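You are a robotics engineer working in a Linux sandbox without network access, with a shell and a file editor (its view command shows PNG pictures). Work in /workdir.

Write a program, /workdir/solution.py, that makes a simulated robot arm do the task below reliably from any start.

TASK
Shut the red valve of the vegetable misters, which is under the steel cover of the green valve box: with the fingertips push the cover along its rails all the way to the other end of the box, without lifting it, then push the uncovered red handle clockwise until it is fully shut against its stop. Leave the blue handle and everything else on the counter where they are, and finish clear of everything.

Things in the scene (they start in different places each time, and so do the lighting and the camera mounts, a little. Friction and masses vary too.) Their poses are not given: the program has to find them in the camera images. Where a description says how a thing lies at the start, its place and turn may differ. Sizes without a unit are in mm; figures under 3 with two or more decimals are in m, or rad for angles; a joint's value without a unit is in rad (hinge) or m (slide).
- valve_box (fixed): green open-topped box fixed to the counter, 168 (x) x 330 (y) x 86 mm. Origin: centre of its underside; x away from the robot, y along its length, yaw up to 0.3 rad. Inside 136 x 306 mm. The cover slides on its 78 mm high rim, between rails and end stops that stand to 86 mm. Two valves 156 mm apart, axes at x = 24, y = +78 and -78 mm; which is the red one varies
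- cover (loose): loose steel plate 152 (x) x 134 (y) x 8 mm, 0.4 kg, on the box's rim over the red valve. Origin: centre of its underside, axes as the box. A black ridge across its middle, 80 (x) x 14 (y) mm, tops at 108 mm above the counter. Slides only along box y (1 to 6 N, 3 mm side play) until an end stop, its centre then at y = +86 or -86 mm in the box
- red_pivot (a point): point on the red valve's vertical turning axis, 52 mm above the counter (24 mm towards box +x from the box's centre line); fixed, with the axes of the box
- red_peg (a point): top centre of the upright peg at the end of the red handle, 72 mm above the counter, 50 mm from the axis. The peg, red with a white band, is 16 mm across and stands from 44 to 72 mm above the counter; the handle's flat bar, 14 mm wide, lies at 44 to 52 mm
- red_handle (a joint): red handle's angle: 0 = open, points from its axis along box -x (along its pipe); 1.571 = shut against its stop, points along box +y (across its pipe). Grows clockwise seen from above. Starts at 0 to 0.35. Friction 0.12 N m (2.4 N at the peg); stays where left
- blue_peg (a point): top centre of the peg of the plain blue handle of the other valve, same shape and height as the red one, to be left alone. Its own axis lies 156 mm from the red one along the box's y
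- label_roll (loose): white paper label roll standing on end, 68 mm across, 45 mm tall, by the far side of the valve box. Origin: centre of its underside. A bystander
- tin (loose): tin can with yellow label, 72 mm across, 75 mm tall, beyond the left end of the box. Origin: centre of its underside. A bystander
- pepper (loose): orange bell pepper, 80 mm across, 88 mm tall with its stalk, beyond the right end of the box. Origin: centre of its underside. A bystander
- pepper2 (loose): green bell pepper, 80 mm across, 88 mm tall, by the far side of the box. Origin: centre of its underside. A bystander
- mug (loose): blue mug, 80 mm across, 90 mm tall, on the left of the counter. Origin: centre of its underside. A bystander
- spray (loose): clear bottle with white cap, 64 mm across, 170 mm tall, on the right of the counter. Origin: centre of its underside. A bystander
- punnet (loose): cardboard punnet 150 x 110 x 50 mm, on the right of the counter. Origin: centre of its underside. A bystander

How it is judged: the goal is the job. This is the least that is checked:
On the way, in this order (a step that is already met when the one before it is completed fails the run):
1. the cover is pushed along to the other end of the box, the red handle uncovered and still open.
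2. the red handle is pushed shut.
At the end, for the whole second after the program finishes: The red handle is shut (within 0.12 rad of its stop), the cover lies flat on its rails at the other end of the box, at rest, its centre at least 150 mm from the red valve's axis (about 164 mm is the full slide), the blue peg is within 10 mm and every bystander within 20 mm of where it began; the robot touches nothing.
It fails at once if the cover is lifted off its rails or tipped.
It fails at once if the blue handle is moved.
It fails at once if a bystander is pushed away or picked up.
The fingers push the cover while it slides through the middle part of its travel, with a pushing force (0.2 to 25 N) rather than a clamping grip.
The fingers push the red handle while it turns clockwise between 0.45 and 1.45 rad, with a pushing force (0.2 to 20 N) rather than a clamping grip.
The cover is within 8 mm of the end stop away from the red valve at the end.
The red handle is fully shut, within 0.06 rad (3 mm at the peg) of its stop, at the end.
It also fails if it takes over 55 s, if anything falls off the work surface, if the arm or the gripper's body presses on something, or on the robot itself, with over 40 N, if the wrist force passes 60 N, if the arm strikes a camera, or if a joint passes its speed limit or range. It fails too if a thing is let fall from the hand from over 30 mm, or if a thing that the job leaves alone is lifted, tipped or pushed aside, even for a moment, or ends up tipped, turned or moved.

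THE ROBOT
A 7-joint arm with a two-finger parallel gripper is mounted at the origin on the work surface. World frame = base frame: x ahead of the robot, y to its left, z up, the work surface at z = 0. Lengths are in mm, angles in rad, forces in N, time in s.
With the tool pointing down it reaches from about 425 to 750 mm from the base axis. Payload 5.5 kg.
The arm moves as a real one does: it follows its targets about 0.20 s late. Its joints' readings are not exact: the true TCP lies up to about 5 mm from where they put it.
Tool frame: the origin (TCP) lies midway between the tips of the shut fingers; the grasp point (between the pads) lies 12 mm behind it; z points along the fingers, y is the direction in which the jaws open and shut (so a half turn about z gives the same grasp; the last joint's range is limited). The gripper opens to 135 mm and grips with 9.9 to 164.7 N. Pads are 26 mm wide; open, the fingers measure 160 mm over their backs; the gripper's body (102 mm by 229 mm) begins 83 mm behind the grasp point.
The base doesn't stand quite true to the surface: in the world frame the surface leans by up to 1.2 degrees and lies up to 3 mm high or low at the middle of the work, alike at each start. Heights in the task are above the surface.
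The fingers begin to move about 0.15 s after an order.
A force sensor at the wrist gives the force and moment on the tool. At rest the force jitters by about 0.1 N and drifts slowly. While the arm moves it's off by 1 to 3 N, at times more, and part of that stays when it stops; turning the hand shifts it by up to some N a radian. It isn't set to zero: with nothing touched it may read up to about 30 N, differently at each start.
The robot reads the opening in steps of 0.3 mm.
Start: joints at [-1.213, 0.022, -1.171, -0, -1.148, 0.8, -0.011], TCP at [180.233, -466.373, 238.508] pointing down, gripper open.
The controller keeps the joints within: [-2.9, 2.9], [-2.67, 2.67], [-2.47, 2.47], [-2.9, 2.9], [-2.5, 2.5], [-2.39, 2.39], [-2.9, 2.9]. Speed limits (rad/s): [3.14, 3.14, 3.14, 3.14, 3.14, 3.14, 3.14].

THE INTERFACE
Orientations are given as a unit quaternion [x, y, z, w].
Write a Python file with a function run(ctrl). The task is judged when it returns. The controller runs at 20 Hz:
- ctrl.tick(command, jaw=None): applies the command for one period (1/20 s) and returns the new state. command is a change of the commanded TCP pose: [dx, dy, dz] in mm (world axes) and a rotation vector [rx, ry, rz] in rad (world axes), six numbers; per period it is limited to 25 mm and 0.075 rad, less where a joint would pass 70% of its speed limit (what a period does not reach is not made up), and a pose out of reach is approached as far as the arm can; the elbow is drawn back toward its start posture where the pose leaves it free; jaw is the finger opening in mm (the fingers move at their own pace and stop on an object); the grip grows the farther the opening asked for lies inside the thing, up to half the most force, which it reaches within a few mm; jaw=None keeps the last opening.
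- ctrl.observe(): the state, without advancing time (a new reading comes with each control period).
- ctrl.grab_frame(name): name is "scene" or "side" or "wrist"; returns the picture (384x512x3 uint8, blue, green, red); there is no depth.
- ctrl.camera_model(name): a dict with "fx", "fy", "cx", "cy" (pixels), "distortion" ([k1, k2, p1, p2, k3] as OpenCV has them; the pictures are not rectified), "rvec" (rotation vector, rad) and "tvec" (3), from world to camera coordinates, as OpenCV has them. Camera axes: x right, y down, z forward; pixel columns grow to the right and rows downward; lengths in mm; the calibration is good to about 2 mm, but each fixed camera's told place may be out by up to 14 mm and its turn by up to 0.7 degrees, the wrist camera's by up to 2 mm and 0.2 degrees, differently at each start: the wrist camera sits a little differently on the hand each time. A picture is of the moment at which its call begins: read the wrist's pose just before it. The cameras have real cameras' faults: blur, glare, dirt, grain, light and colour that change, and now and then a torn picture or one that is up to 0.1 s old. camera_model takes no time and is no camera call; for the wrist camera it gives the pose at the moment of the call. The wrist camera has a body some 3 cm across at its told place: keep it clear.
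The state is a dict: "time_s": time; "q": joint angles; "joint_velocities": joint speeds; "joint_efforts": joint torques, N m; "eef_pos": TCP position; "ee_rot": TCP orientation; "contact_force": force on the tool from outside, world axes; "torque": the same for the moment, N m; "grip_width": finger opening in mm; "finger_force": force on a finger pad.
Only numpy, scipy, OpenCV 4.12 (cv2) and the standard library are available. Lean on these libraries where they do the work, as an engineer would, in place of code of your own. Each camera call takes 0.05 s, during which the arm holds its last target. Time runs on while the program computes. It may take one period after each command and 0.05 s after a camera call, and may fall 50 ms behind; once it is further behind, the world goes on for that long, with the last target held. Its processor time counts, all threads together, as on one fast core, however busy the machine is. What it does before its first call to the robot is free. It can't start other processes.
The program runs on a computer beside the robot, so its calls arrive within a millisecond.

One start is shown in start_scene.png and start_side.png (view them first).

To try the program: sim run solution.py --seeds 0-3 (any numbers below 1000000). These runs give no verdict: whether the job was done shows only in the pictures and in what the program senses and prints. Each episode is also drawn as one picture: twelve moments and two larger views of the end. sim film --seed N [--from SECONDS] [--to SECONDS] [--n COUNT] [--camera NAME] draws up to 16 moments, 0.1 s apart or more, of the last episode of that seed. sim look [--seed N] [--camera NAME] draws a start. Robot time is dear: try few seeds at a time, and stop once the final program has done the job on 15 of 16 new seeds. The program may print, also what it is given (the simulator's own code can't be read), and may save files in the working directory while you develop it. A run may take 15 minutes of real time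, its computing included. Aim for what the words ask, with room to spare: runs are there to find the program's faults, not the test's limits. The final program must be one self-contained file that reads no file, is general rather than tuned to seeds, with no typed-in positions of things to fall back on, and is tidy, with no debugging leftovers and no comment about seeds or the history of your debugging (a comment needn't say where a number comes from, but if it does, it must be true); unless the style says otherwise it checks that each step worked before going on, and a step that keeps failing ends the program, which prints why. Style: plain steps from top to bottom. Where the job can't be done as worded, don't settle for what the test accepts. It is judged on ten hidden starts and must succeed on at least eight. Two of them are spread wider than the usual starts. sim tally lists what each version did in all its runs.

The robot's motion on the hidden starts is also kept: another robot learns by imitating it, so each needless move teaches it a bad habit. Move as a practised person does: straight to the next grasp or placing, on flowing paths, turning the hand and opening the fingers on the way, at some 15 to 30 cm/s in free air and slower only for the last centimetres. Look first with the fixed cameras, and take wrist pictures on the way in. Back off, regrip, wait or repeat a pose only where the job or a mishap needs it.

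View /workdir/start_scene.png

View /workdir/start_side.png

```bash
cd /workdir; ls -la; sim --help; sim run --help; sim look --help; sim film --help; nproc; python3 -V
```

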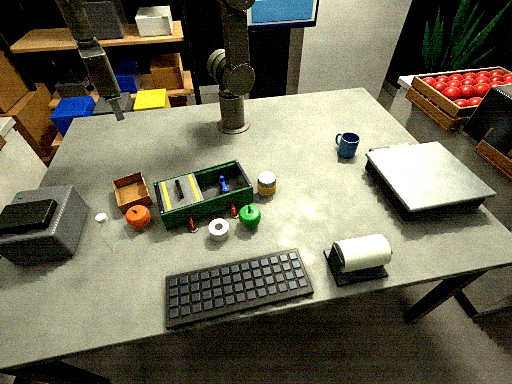

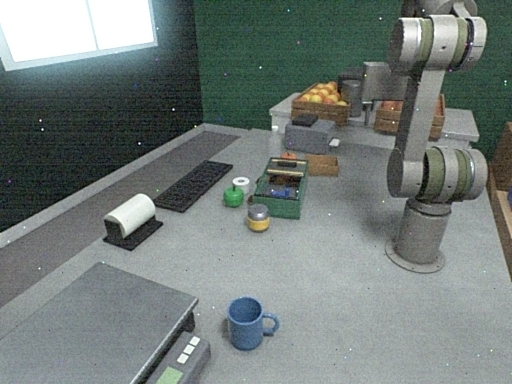

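```text
total 740
drwxr-xr-x  3 agent agent   4096 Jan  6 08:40 .
drwxr-xr-x 23 root  root    4096 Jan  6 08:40 ..
drwxr-xr-x  2 agent agent   4096 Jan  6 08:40 pics
-rw-r--r--  1 agent agent 412132 Jan  1  1970 start_scene.png
-rw-r--r--  1 agent agent 329348 Jan  1  1970 start_side.png
usage: sim [-h] {run,look,film,tally} ...

positional arguments:
  {run,look,film,tally}

options:
  -h, --help            show this help message and exit
usage: sim run [-h] [--seeds SEEDS] [--film] program

positional arguments:
  program

options:
  -h, --help     show this help message and exit
  --seeds SEEDS
  --film
usage: sim look [-h] [--seed SEED] [--camera CAMERA]

options:
  -h, --help       show this help message and exit
  --seed SEED
  --camera CAMERA
usage: sim film [-h] [--seed SEED] [--from START] [--to STOP] [--n N]
                [--camera CAMERA]

options:
  -h, --help       show this help message and exit
  --seed SEED
  --from START
  --to STOP
  --n N
  --camera CAMERA
4
Python 3.13.15
```

```bash
cd /workdir; for s in 1 2 3 4 5 6; do sim look --seed $s --camera scene; done; sim look --seed 1 --camera wrist;sim look --seed 2; ls pics; python3 -c "import cv2,scipy;print(cv2.__version__,scipy.__version__)"; pip list 2>/dev/null
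```

```text
picture: /workdir/pics/look_1.png
picture: /workdir/pics/look_2.png
picture: /workdir/pics/look_3.png
picture: /workdir/pics/look_4.png
picture: /workdir/pics/look_5.png
picture: /workdir/pics/look_6.png
picture: /workdir/pics/look_7.png
picture: /workdir/pics/look_8.png
look_1.png
look_2.png
look_3.png
look_4.png
look_5.png
look_6.png
look_7.png
look_8.png
4.12.0 1.16.1
```

```bash
cd /workdir; python3 -c "
import cv2,numpy as np
im=[cv2.imread(f'pics/look_{i}.png') for i in range(1,9)]
print([i.shape for i in im])
im=[cv2.resize(i,(512,384)) for i in im]+[im[0][:384,:512]*0]
cv2.imwrite('m.png',np.vstack([np.hstack(im[k:k+3]) for k in (0,3,6)]))"
```

View /workdir/m.png

```text
[(384, 512, 3), (384, 512, 3), (384, 512, 3), (384, 512, 3), (384, 512, 3), (384, 512, 3), (384, 512, 3), (384, 512, 3)]
```

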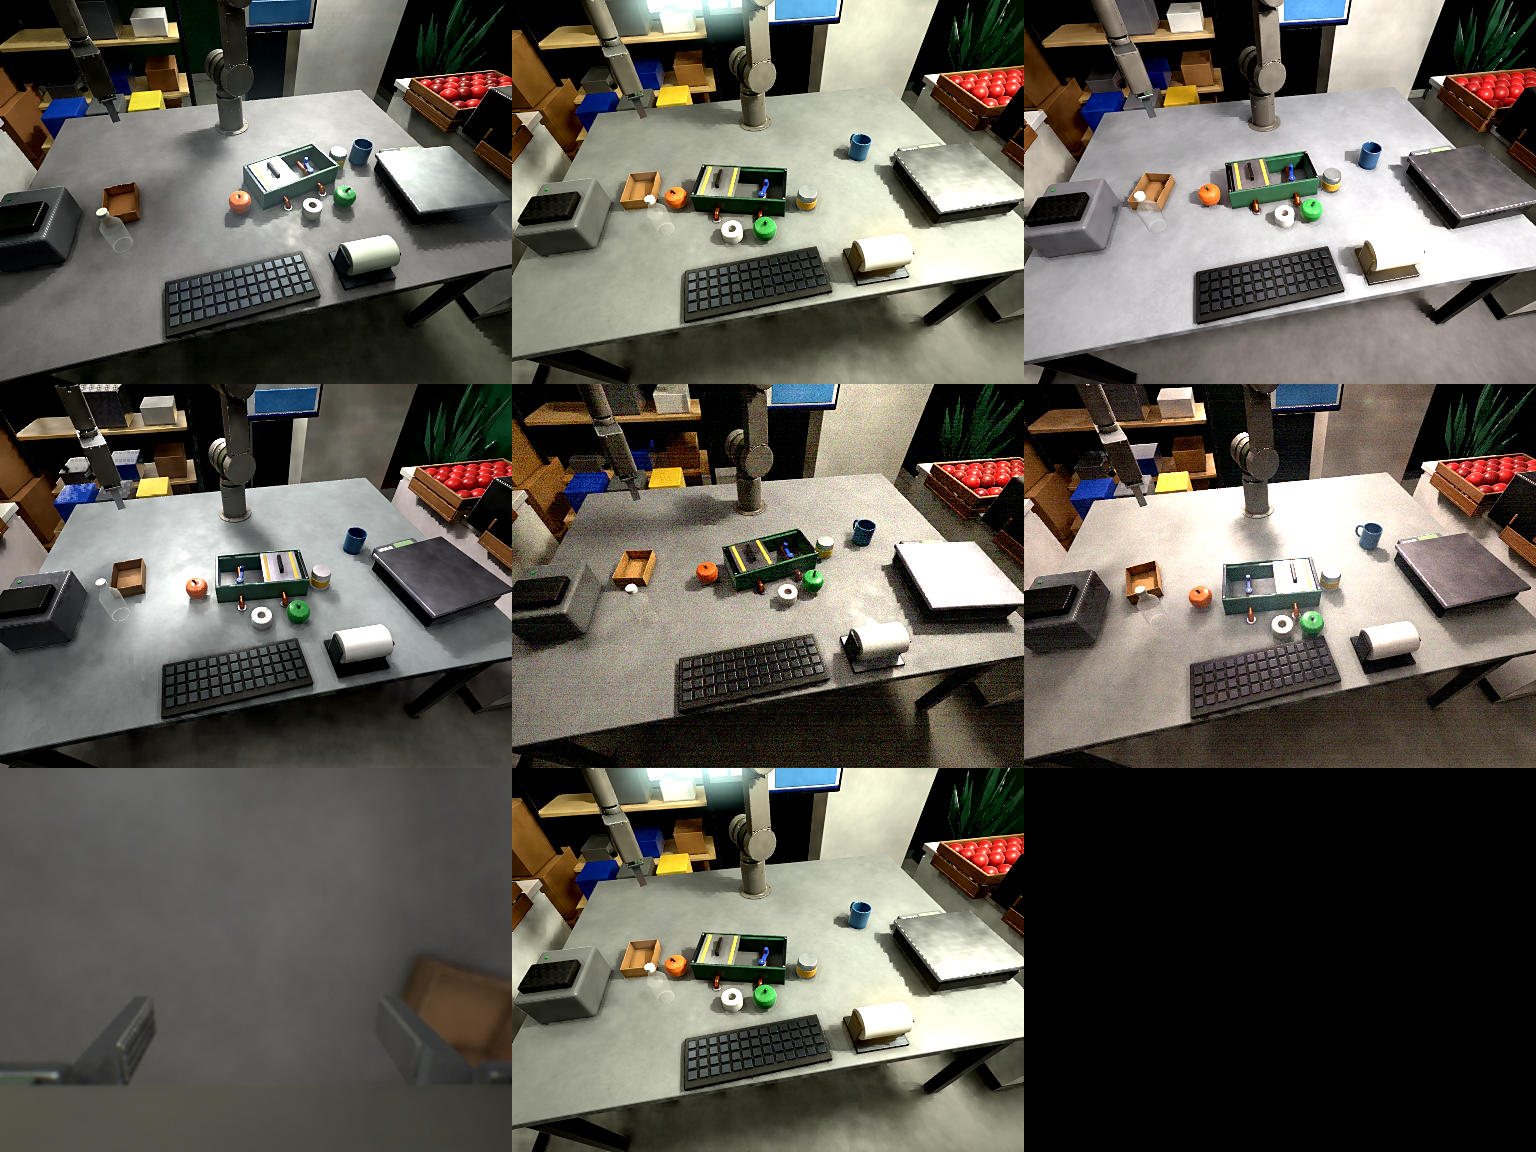

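```bash
cd /workdir; mkdir -p d; cat > probe0.py <<'E'
import numpy as np, cv2, pickle, glob
def run(ctrl):
    s=ctrl.observe()
    D={'s':s}
    for n in ('scene','side','wrist'):
        D[n]=([ctrl.grab_frame(n) for _ in range(3)],ctrl.camera_model(n))
    k=len(glob.glob('d/p0_*.pkl'))
    if k==0:
        print(s)
        for n in ('scene','side','wrist'): print(n,D[n][1])
    import os,time
    pickle.dump(D,open(f'd/p0_{time.time_ns()}_{os.getpid()}.pkl','wb'))
E
time sim run probe0.py --seeds 1-1; ls d
```

```text
seed 1: ran (1.75 s)
  peaks (forces smoothed over 0.04 s; joint_speed as a share of its limit): {'wrist_N': 0.04, 'joint_speed': 0.0}
  printed:
    {'time_s': 0.0, 'q': array([-1.21340257e+00,  2.29923957e-02, -1.17156409e+00,  4.91983285e-05,
           -1.14813687e+00,  8.00211914e-01, -1.14114864e-02]), 'joint_velocities': array([-0.0031738 , -0.00026062,  0.00390876,  0.00307398,  0.00275761,
            0.00328386,  0.00153945]), 'joint_efforts': array([ 5.42756642e-01, -4.08120201e+01,  4.72261636e+01, -1.98614463e+00,
            4.03279220e+00,  4.45151725e-02,  3.22956734e-02]), 'eef_pos': array([ 180.13458573, -466.04146035,  237.96048132]), 'ee_rot': array([ 5.65456261e-01,  8.24778022e-01,  3.95986534e-04, -5.23886121e-04]), 'contact_force': array([  1.82576495, -11.9399763 ,  -5.37710123]), 'torque': array([-0.14426037, -0.03153886, -0.00976391]), 'finger_force': 0.0, 'grip_width': 135.08999999999997}
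    scene {'fx': 263.6088888888889, 'fy': 263.6088888888889, 'cx': 255.5, 'cy': 191.5, 'distortion': array([-0.0091,  0.0116,  0.    ,  0.    ,  0.    ]), 'rvec': array([ 1.92582581,  1.55410595, -0.63559164]), 'tvec': array([-120.09712403, -342.45291391, 1352.72204746])}
    side {'fx': 338.62399999999997, 'fy': 338.62399999999997, 'cx': 255.5, 'cy': 191.5, 'distortion': array([-0.05,  0.06,  0.  ,  0.  ,  0.  ]), 'rvec': array([ 0.56490377, -2.44962362,  1.4606386 ]), 'tvec': array([ 496.70421   ,  179.53416967, 1023.26151069])}
    wrist {'fx': 350.528, 'fy': 349.6, 'cx': 255.5, 'cy': 191.5, 'distortion': array([-0.06945,  0.055  ,  0.     ,  0.     ,  0.     ]), 'rvec': array([-2.79209637, -0.52134037, -0.08197015]), 'tvec': array([   7.54473639, -515.39266313,  289.27803865])}
1 run
p0_1799224997317788837_1304.pkl

real	0m3.603s
user	0m0.028s
sys	0m0.004s
```

```bash
cd /workdir; sim run probe0.py --seeds 2-16 | grep -c ran; python3 -c "
import pickle,glob,numpy as np,cv2
from scipy.spatial.transform import Rotation as R
np.set_printoptions(precision=3,suppress=True)
F=sorted(glob.glob('d/p0_*'))
ims=[]
for f in F:
  D=pickle.load(open(f,'rb'));s=D['s']
  Rt=R.from_quat(s['ee_rot']).as_matrix()
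  out=[]
  for n in ('scene','side','wrist'):
    m=D[n][1];Rc=R.from_rotvec(m['rvec']).as_matrix();C=-Rc.T@m['tvec'];out.append(C)
  print(out,Rt.T@(C-s['eef_pos']))
  ims.append(D['side'][0][0])
print(Rt,Rt.T@Rc.T)
cv2.imwrite('m.png',np.vstack([np.hstack(ims[k:k+4]) for k in (0,4,8,12)]))
"
```

View /workdir/m.png

```text
15
[array([1185.976, -124.757,  734.473]), array([ 86.149, 949.809, 645.331]), array([ 138.527, -380.143,  430.894])] [  95.375   -7.83  -192.809]
[array([1189.784, -110.862,  762.77 ]), array([ 64.139, 946.601, 653.97 ]), array([ 138.528, -380.145,  430.895])] [  95.385   -7.825 -192.802]
[array([1195.618,  -89.117,  755.261]), array([ 85.593, 958.167, 668.829]), array([ 138.526, -380.145,  430.895])] [  95.363   -7.856 -192.802]
[array([1193.93 ,  -81.426,  764.861]), array([101.185, 919.008, 660.233]), array([ 138.526, -380.143,  430.894])] [  95.384   -7.843 -192.808]
[array([1198.065, -104.094,  758.244]), array([ 65.995, 967.315, 633.231]), array([ 138.528, -380.143,  430.894])] [  95.388   -7.842 -192.813]
[array([1183.411, -103.67 ,  770.531]), array([ 83.648, 945.58 , 648.776]), array([ 138.527, -380.143,  430.894])] [  95.354   -7.821 -192.794]
[array([1169.511, -112.247,  735.973]), array([ 67.108, 936.911, 653.82 ]), array([ 138.524, -380.143,  430.894])] [  95.387   -7.816 -192.814]
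[array([1182.063,  -91.853,  747.409]), array([ 98.37 , 955.124, 648.715]), array([ 138.527, -380.147,  430.896])] [  95.361   -7.869 -192.779]
[array([1215.906, -100.112,  734.244]), array([ 98.206, 934.33 , 674.095]), array([ 138.526, -380.144,  430.895])] [  95.367   -7.847 -192.82 ]
[array([1182.917,  -90.787,  760.643]), array([101.125, 963.573, 671.453]), array([ 138.529, -380.144,  430.895])] [  95.392   -7.84  -192.825]
[array([1172.766,  -84.514,  757.383]), array([ 96.565, 933.653, 680.315]), array([ 138.524, -380.145,  430.895])] [  95.366   -7.834 -192.817]
[array([1200.764,  -97.277,  762.517]), array([ 74.729, 941.784, 667.748]), array([ 138.526, -380.147,  430.896])] [  95.379   -7.849 -192.801]
[array([1183.998,  -90.767,  766.993]), array([ 67.195, 958.507, 668.447]), array([ 138.529, -380.143,  430.894])] [  95.379   -7.847 -192.816]
[array([1195.929, -106.946,  753.061]), array([ 76.871, 933.254, 648.265]), array([ 138.529, -380.144,  430.895])] [  95.391   -7.823 -192.839]
[array([1178.669, -126.677,  741.922]), array([ 81.049, 952.241, 660.826]), array([ 138.528, -380.14 ,  430.893])] [  95.372   -7.827 -192.812]
[array([1206.114, -100.053,  739.92 ]), array([103.568, 921.778, 638.943]), array([ 138.526, -380.144,  430.894])] [  95.382   -7.835 -192.809]
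[[-0.361  0.933 -0.   ]
 [ 0.933  0.361  0.001]
 [ 0.001  0.    -1.   ]] [[ 0.001 -0.953 -0.302]
 [ 1.     0.     0.001]
 [-0.001 -0.302  0.953]]
```

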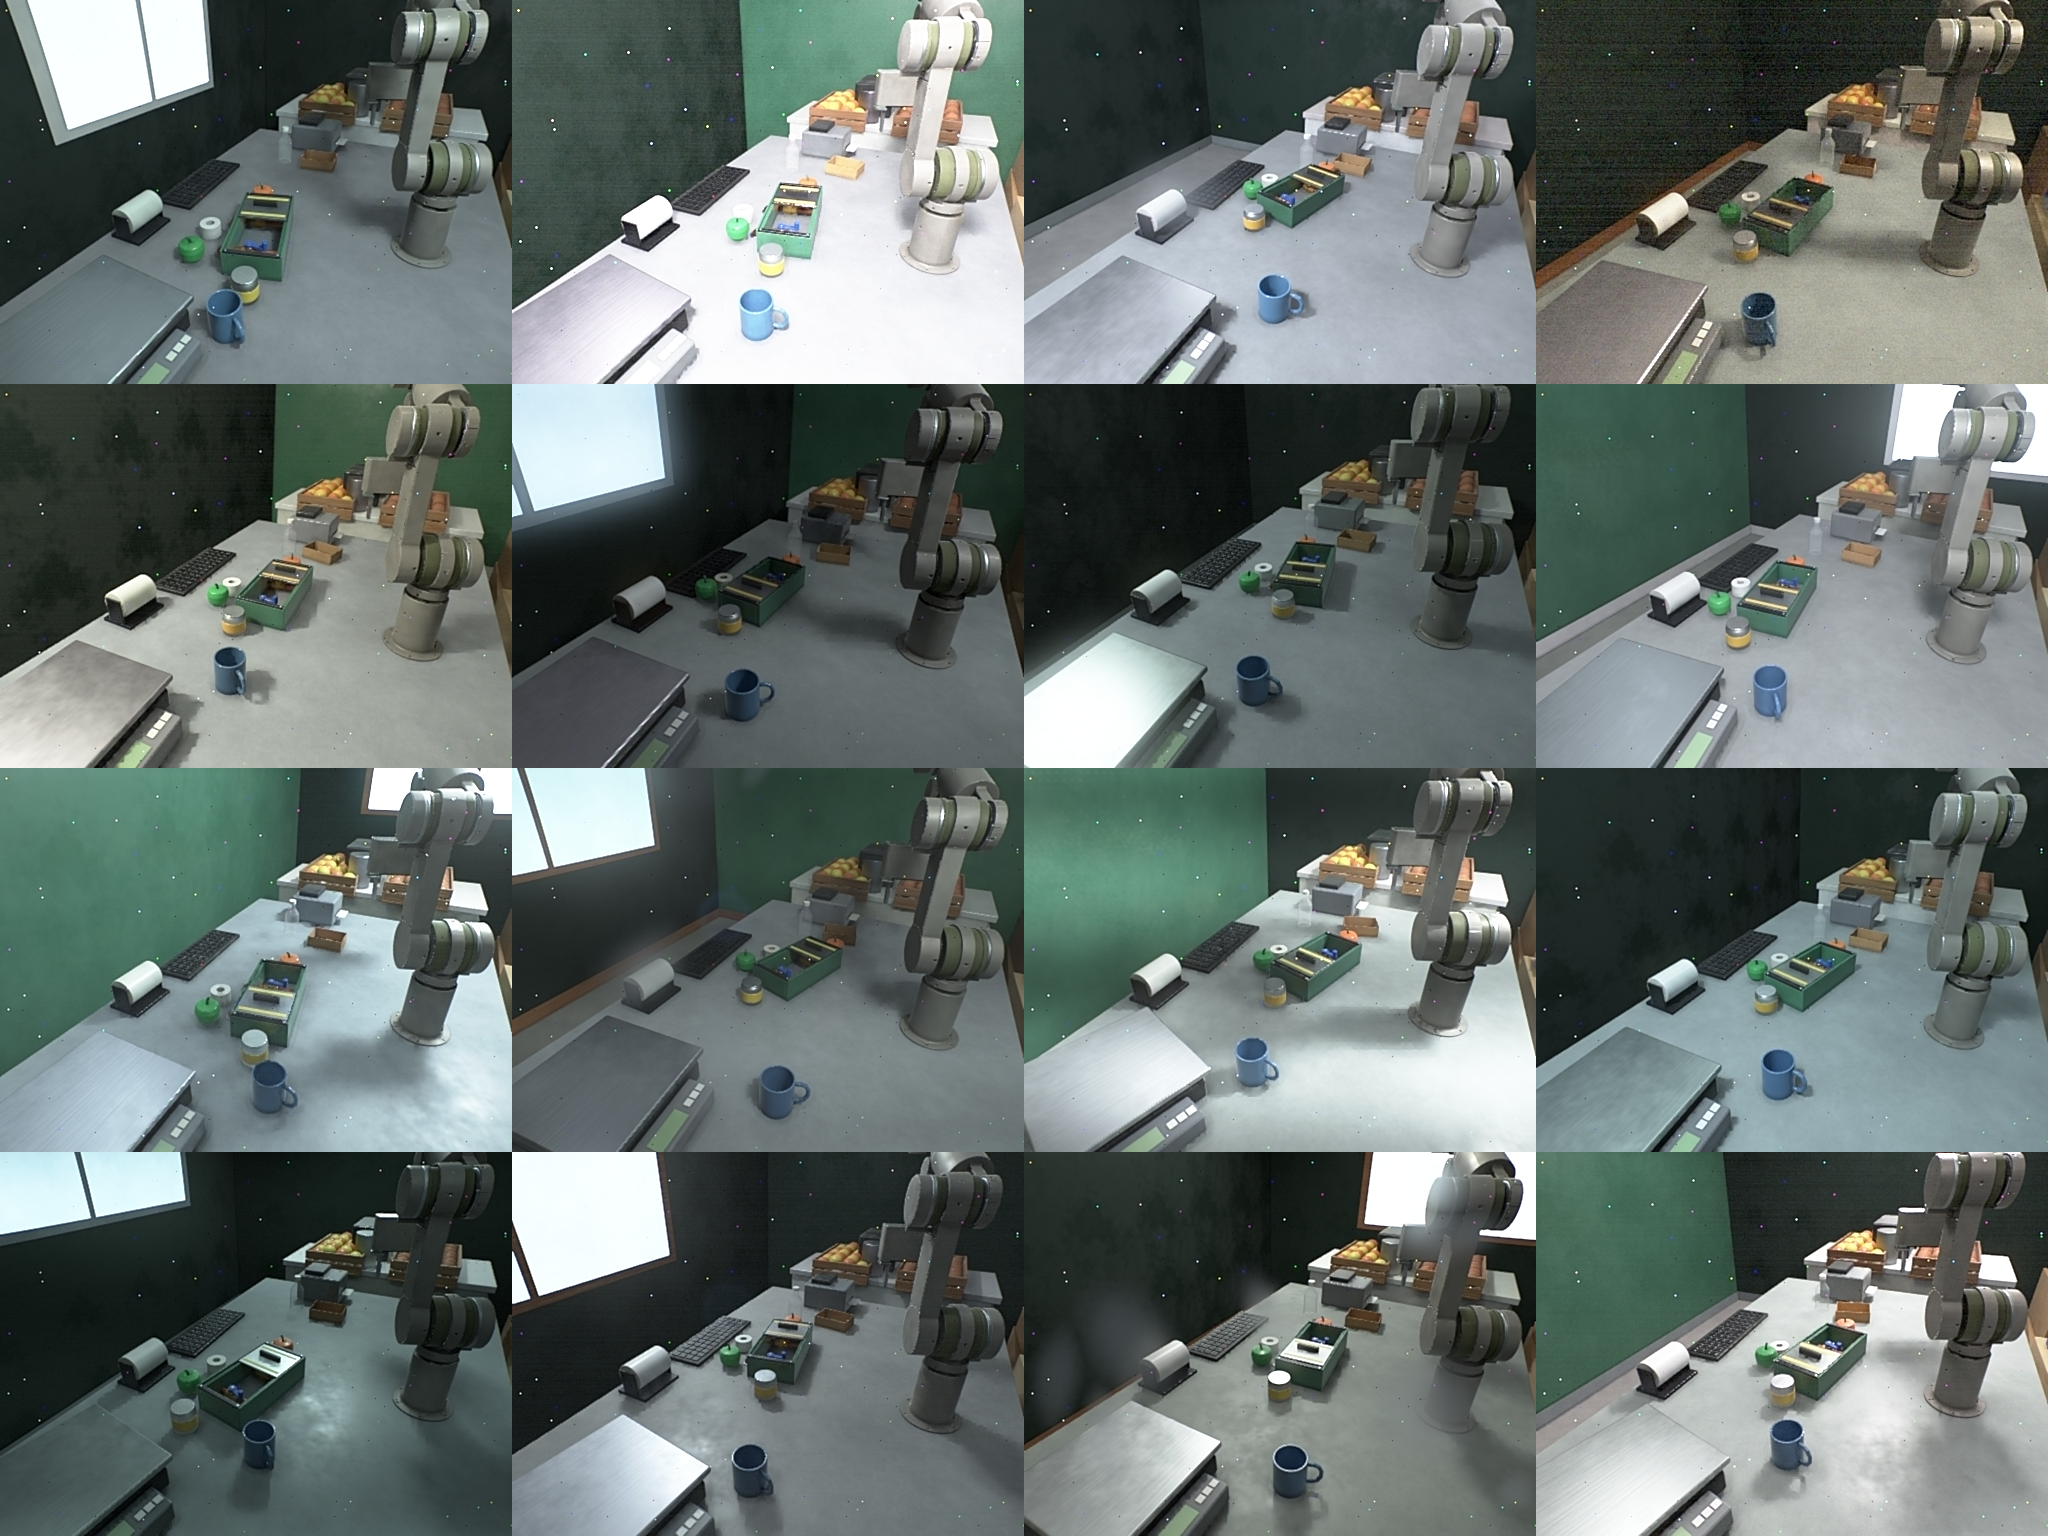

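```bash
cd /workdir; cat > tools.py <<'E'
import pickle,glob,numpy as np,cv2
from scipy.spatial.transform import Rotation as R
np.set_printoptions(precision=3,suppress=True,linewidth=160)
def proj(m,P):
    K=np.array([[m['fx'],0,m['cx']],[0,m['fy'],m['cy']],[0,0,1]])
    return cv2.projectPoints(np.asarray(P,float).reshape(-1,3),m['rvec'],m['tvec'],K,m['distortion'])[0].reshape(np.shape(P)[:-1]+(2,))
def top(im,m,z,xr=(330,830),yr=(-400,400),s=1.6):
    X,Y=np.meshgrid(np.arange(*xr,s),np.arange(*yr,s),indexing='ij')
    uv=proj(m,np.dstack([X,Y,X*0+z])).astype('f4')
    return cv2.remap(im,uv[...,0],uv[...,1],cv2.INTER_CUBIC)
def grid(ims,n):
    ims=list(ims)
    while len(ims)%n: ims.append(ims[0]*0)
    return np.vstack([np.hstack(ims[k:k+n]) for k in range(0,len(ims),n)])
E
python3 -c "
from tools import *
ims=[]
for f in sorted(glob.glob('d/p0_*')):
  D=pickle.load(open(f,'rb'))
  ims.append(top(np.mean(D['scene'][0],0).astype('u1'),D['scene'][1],86))
cv2.imwrite('m.png',grid(ims,4))
"
```

View /workdir/m.png

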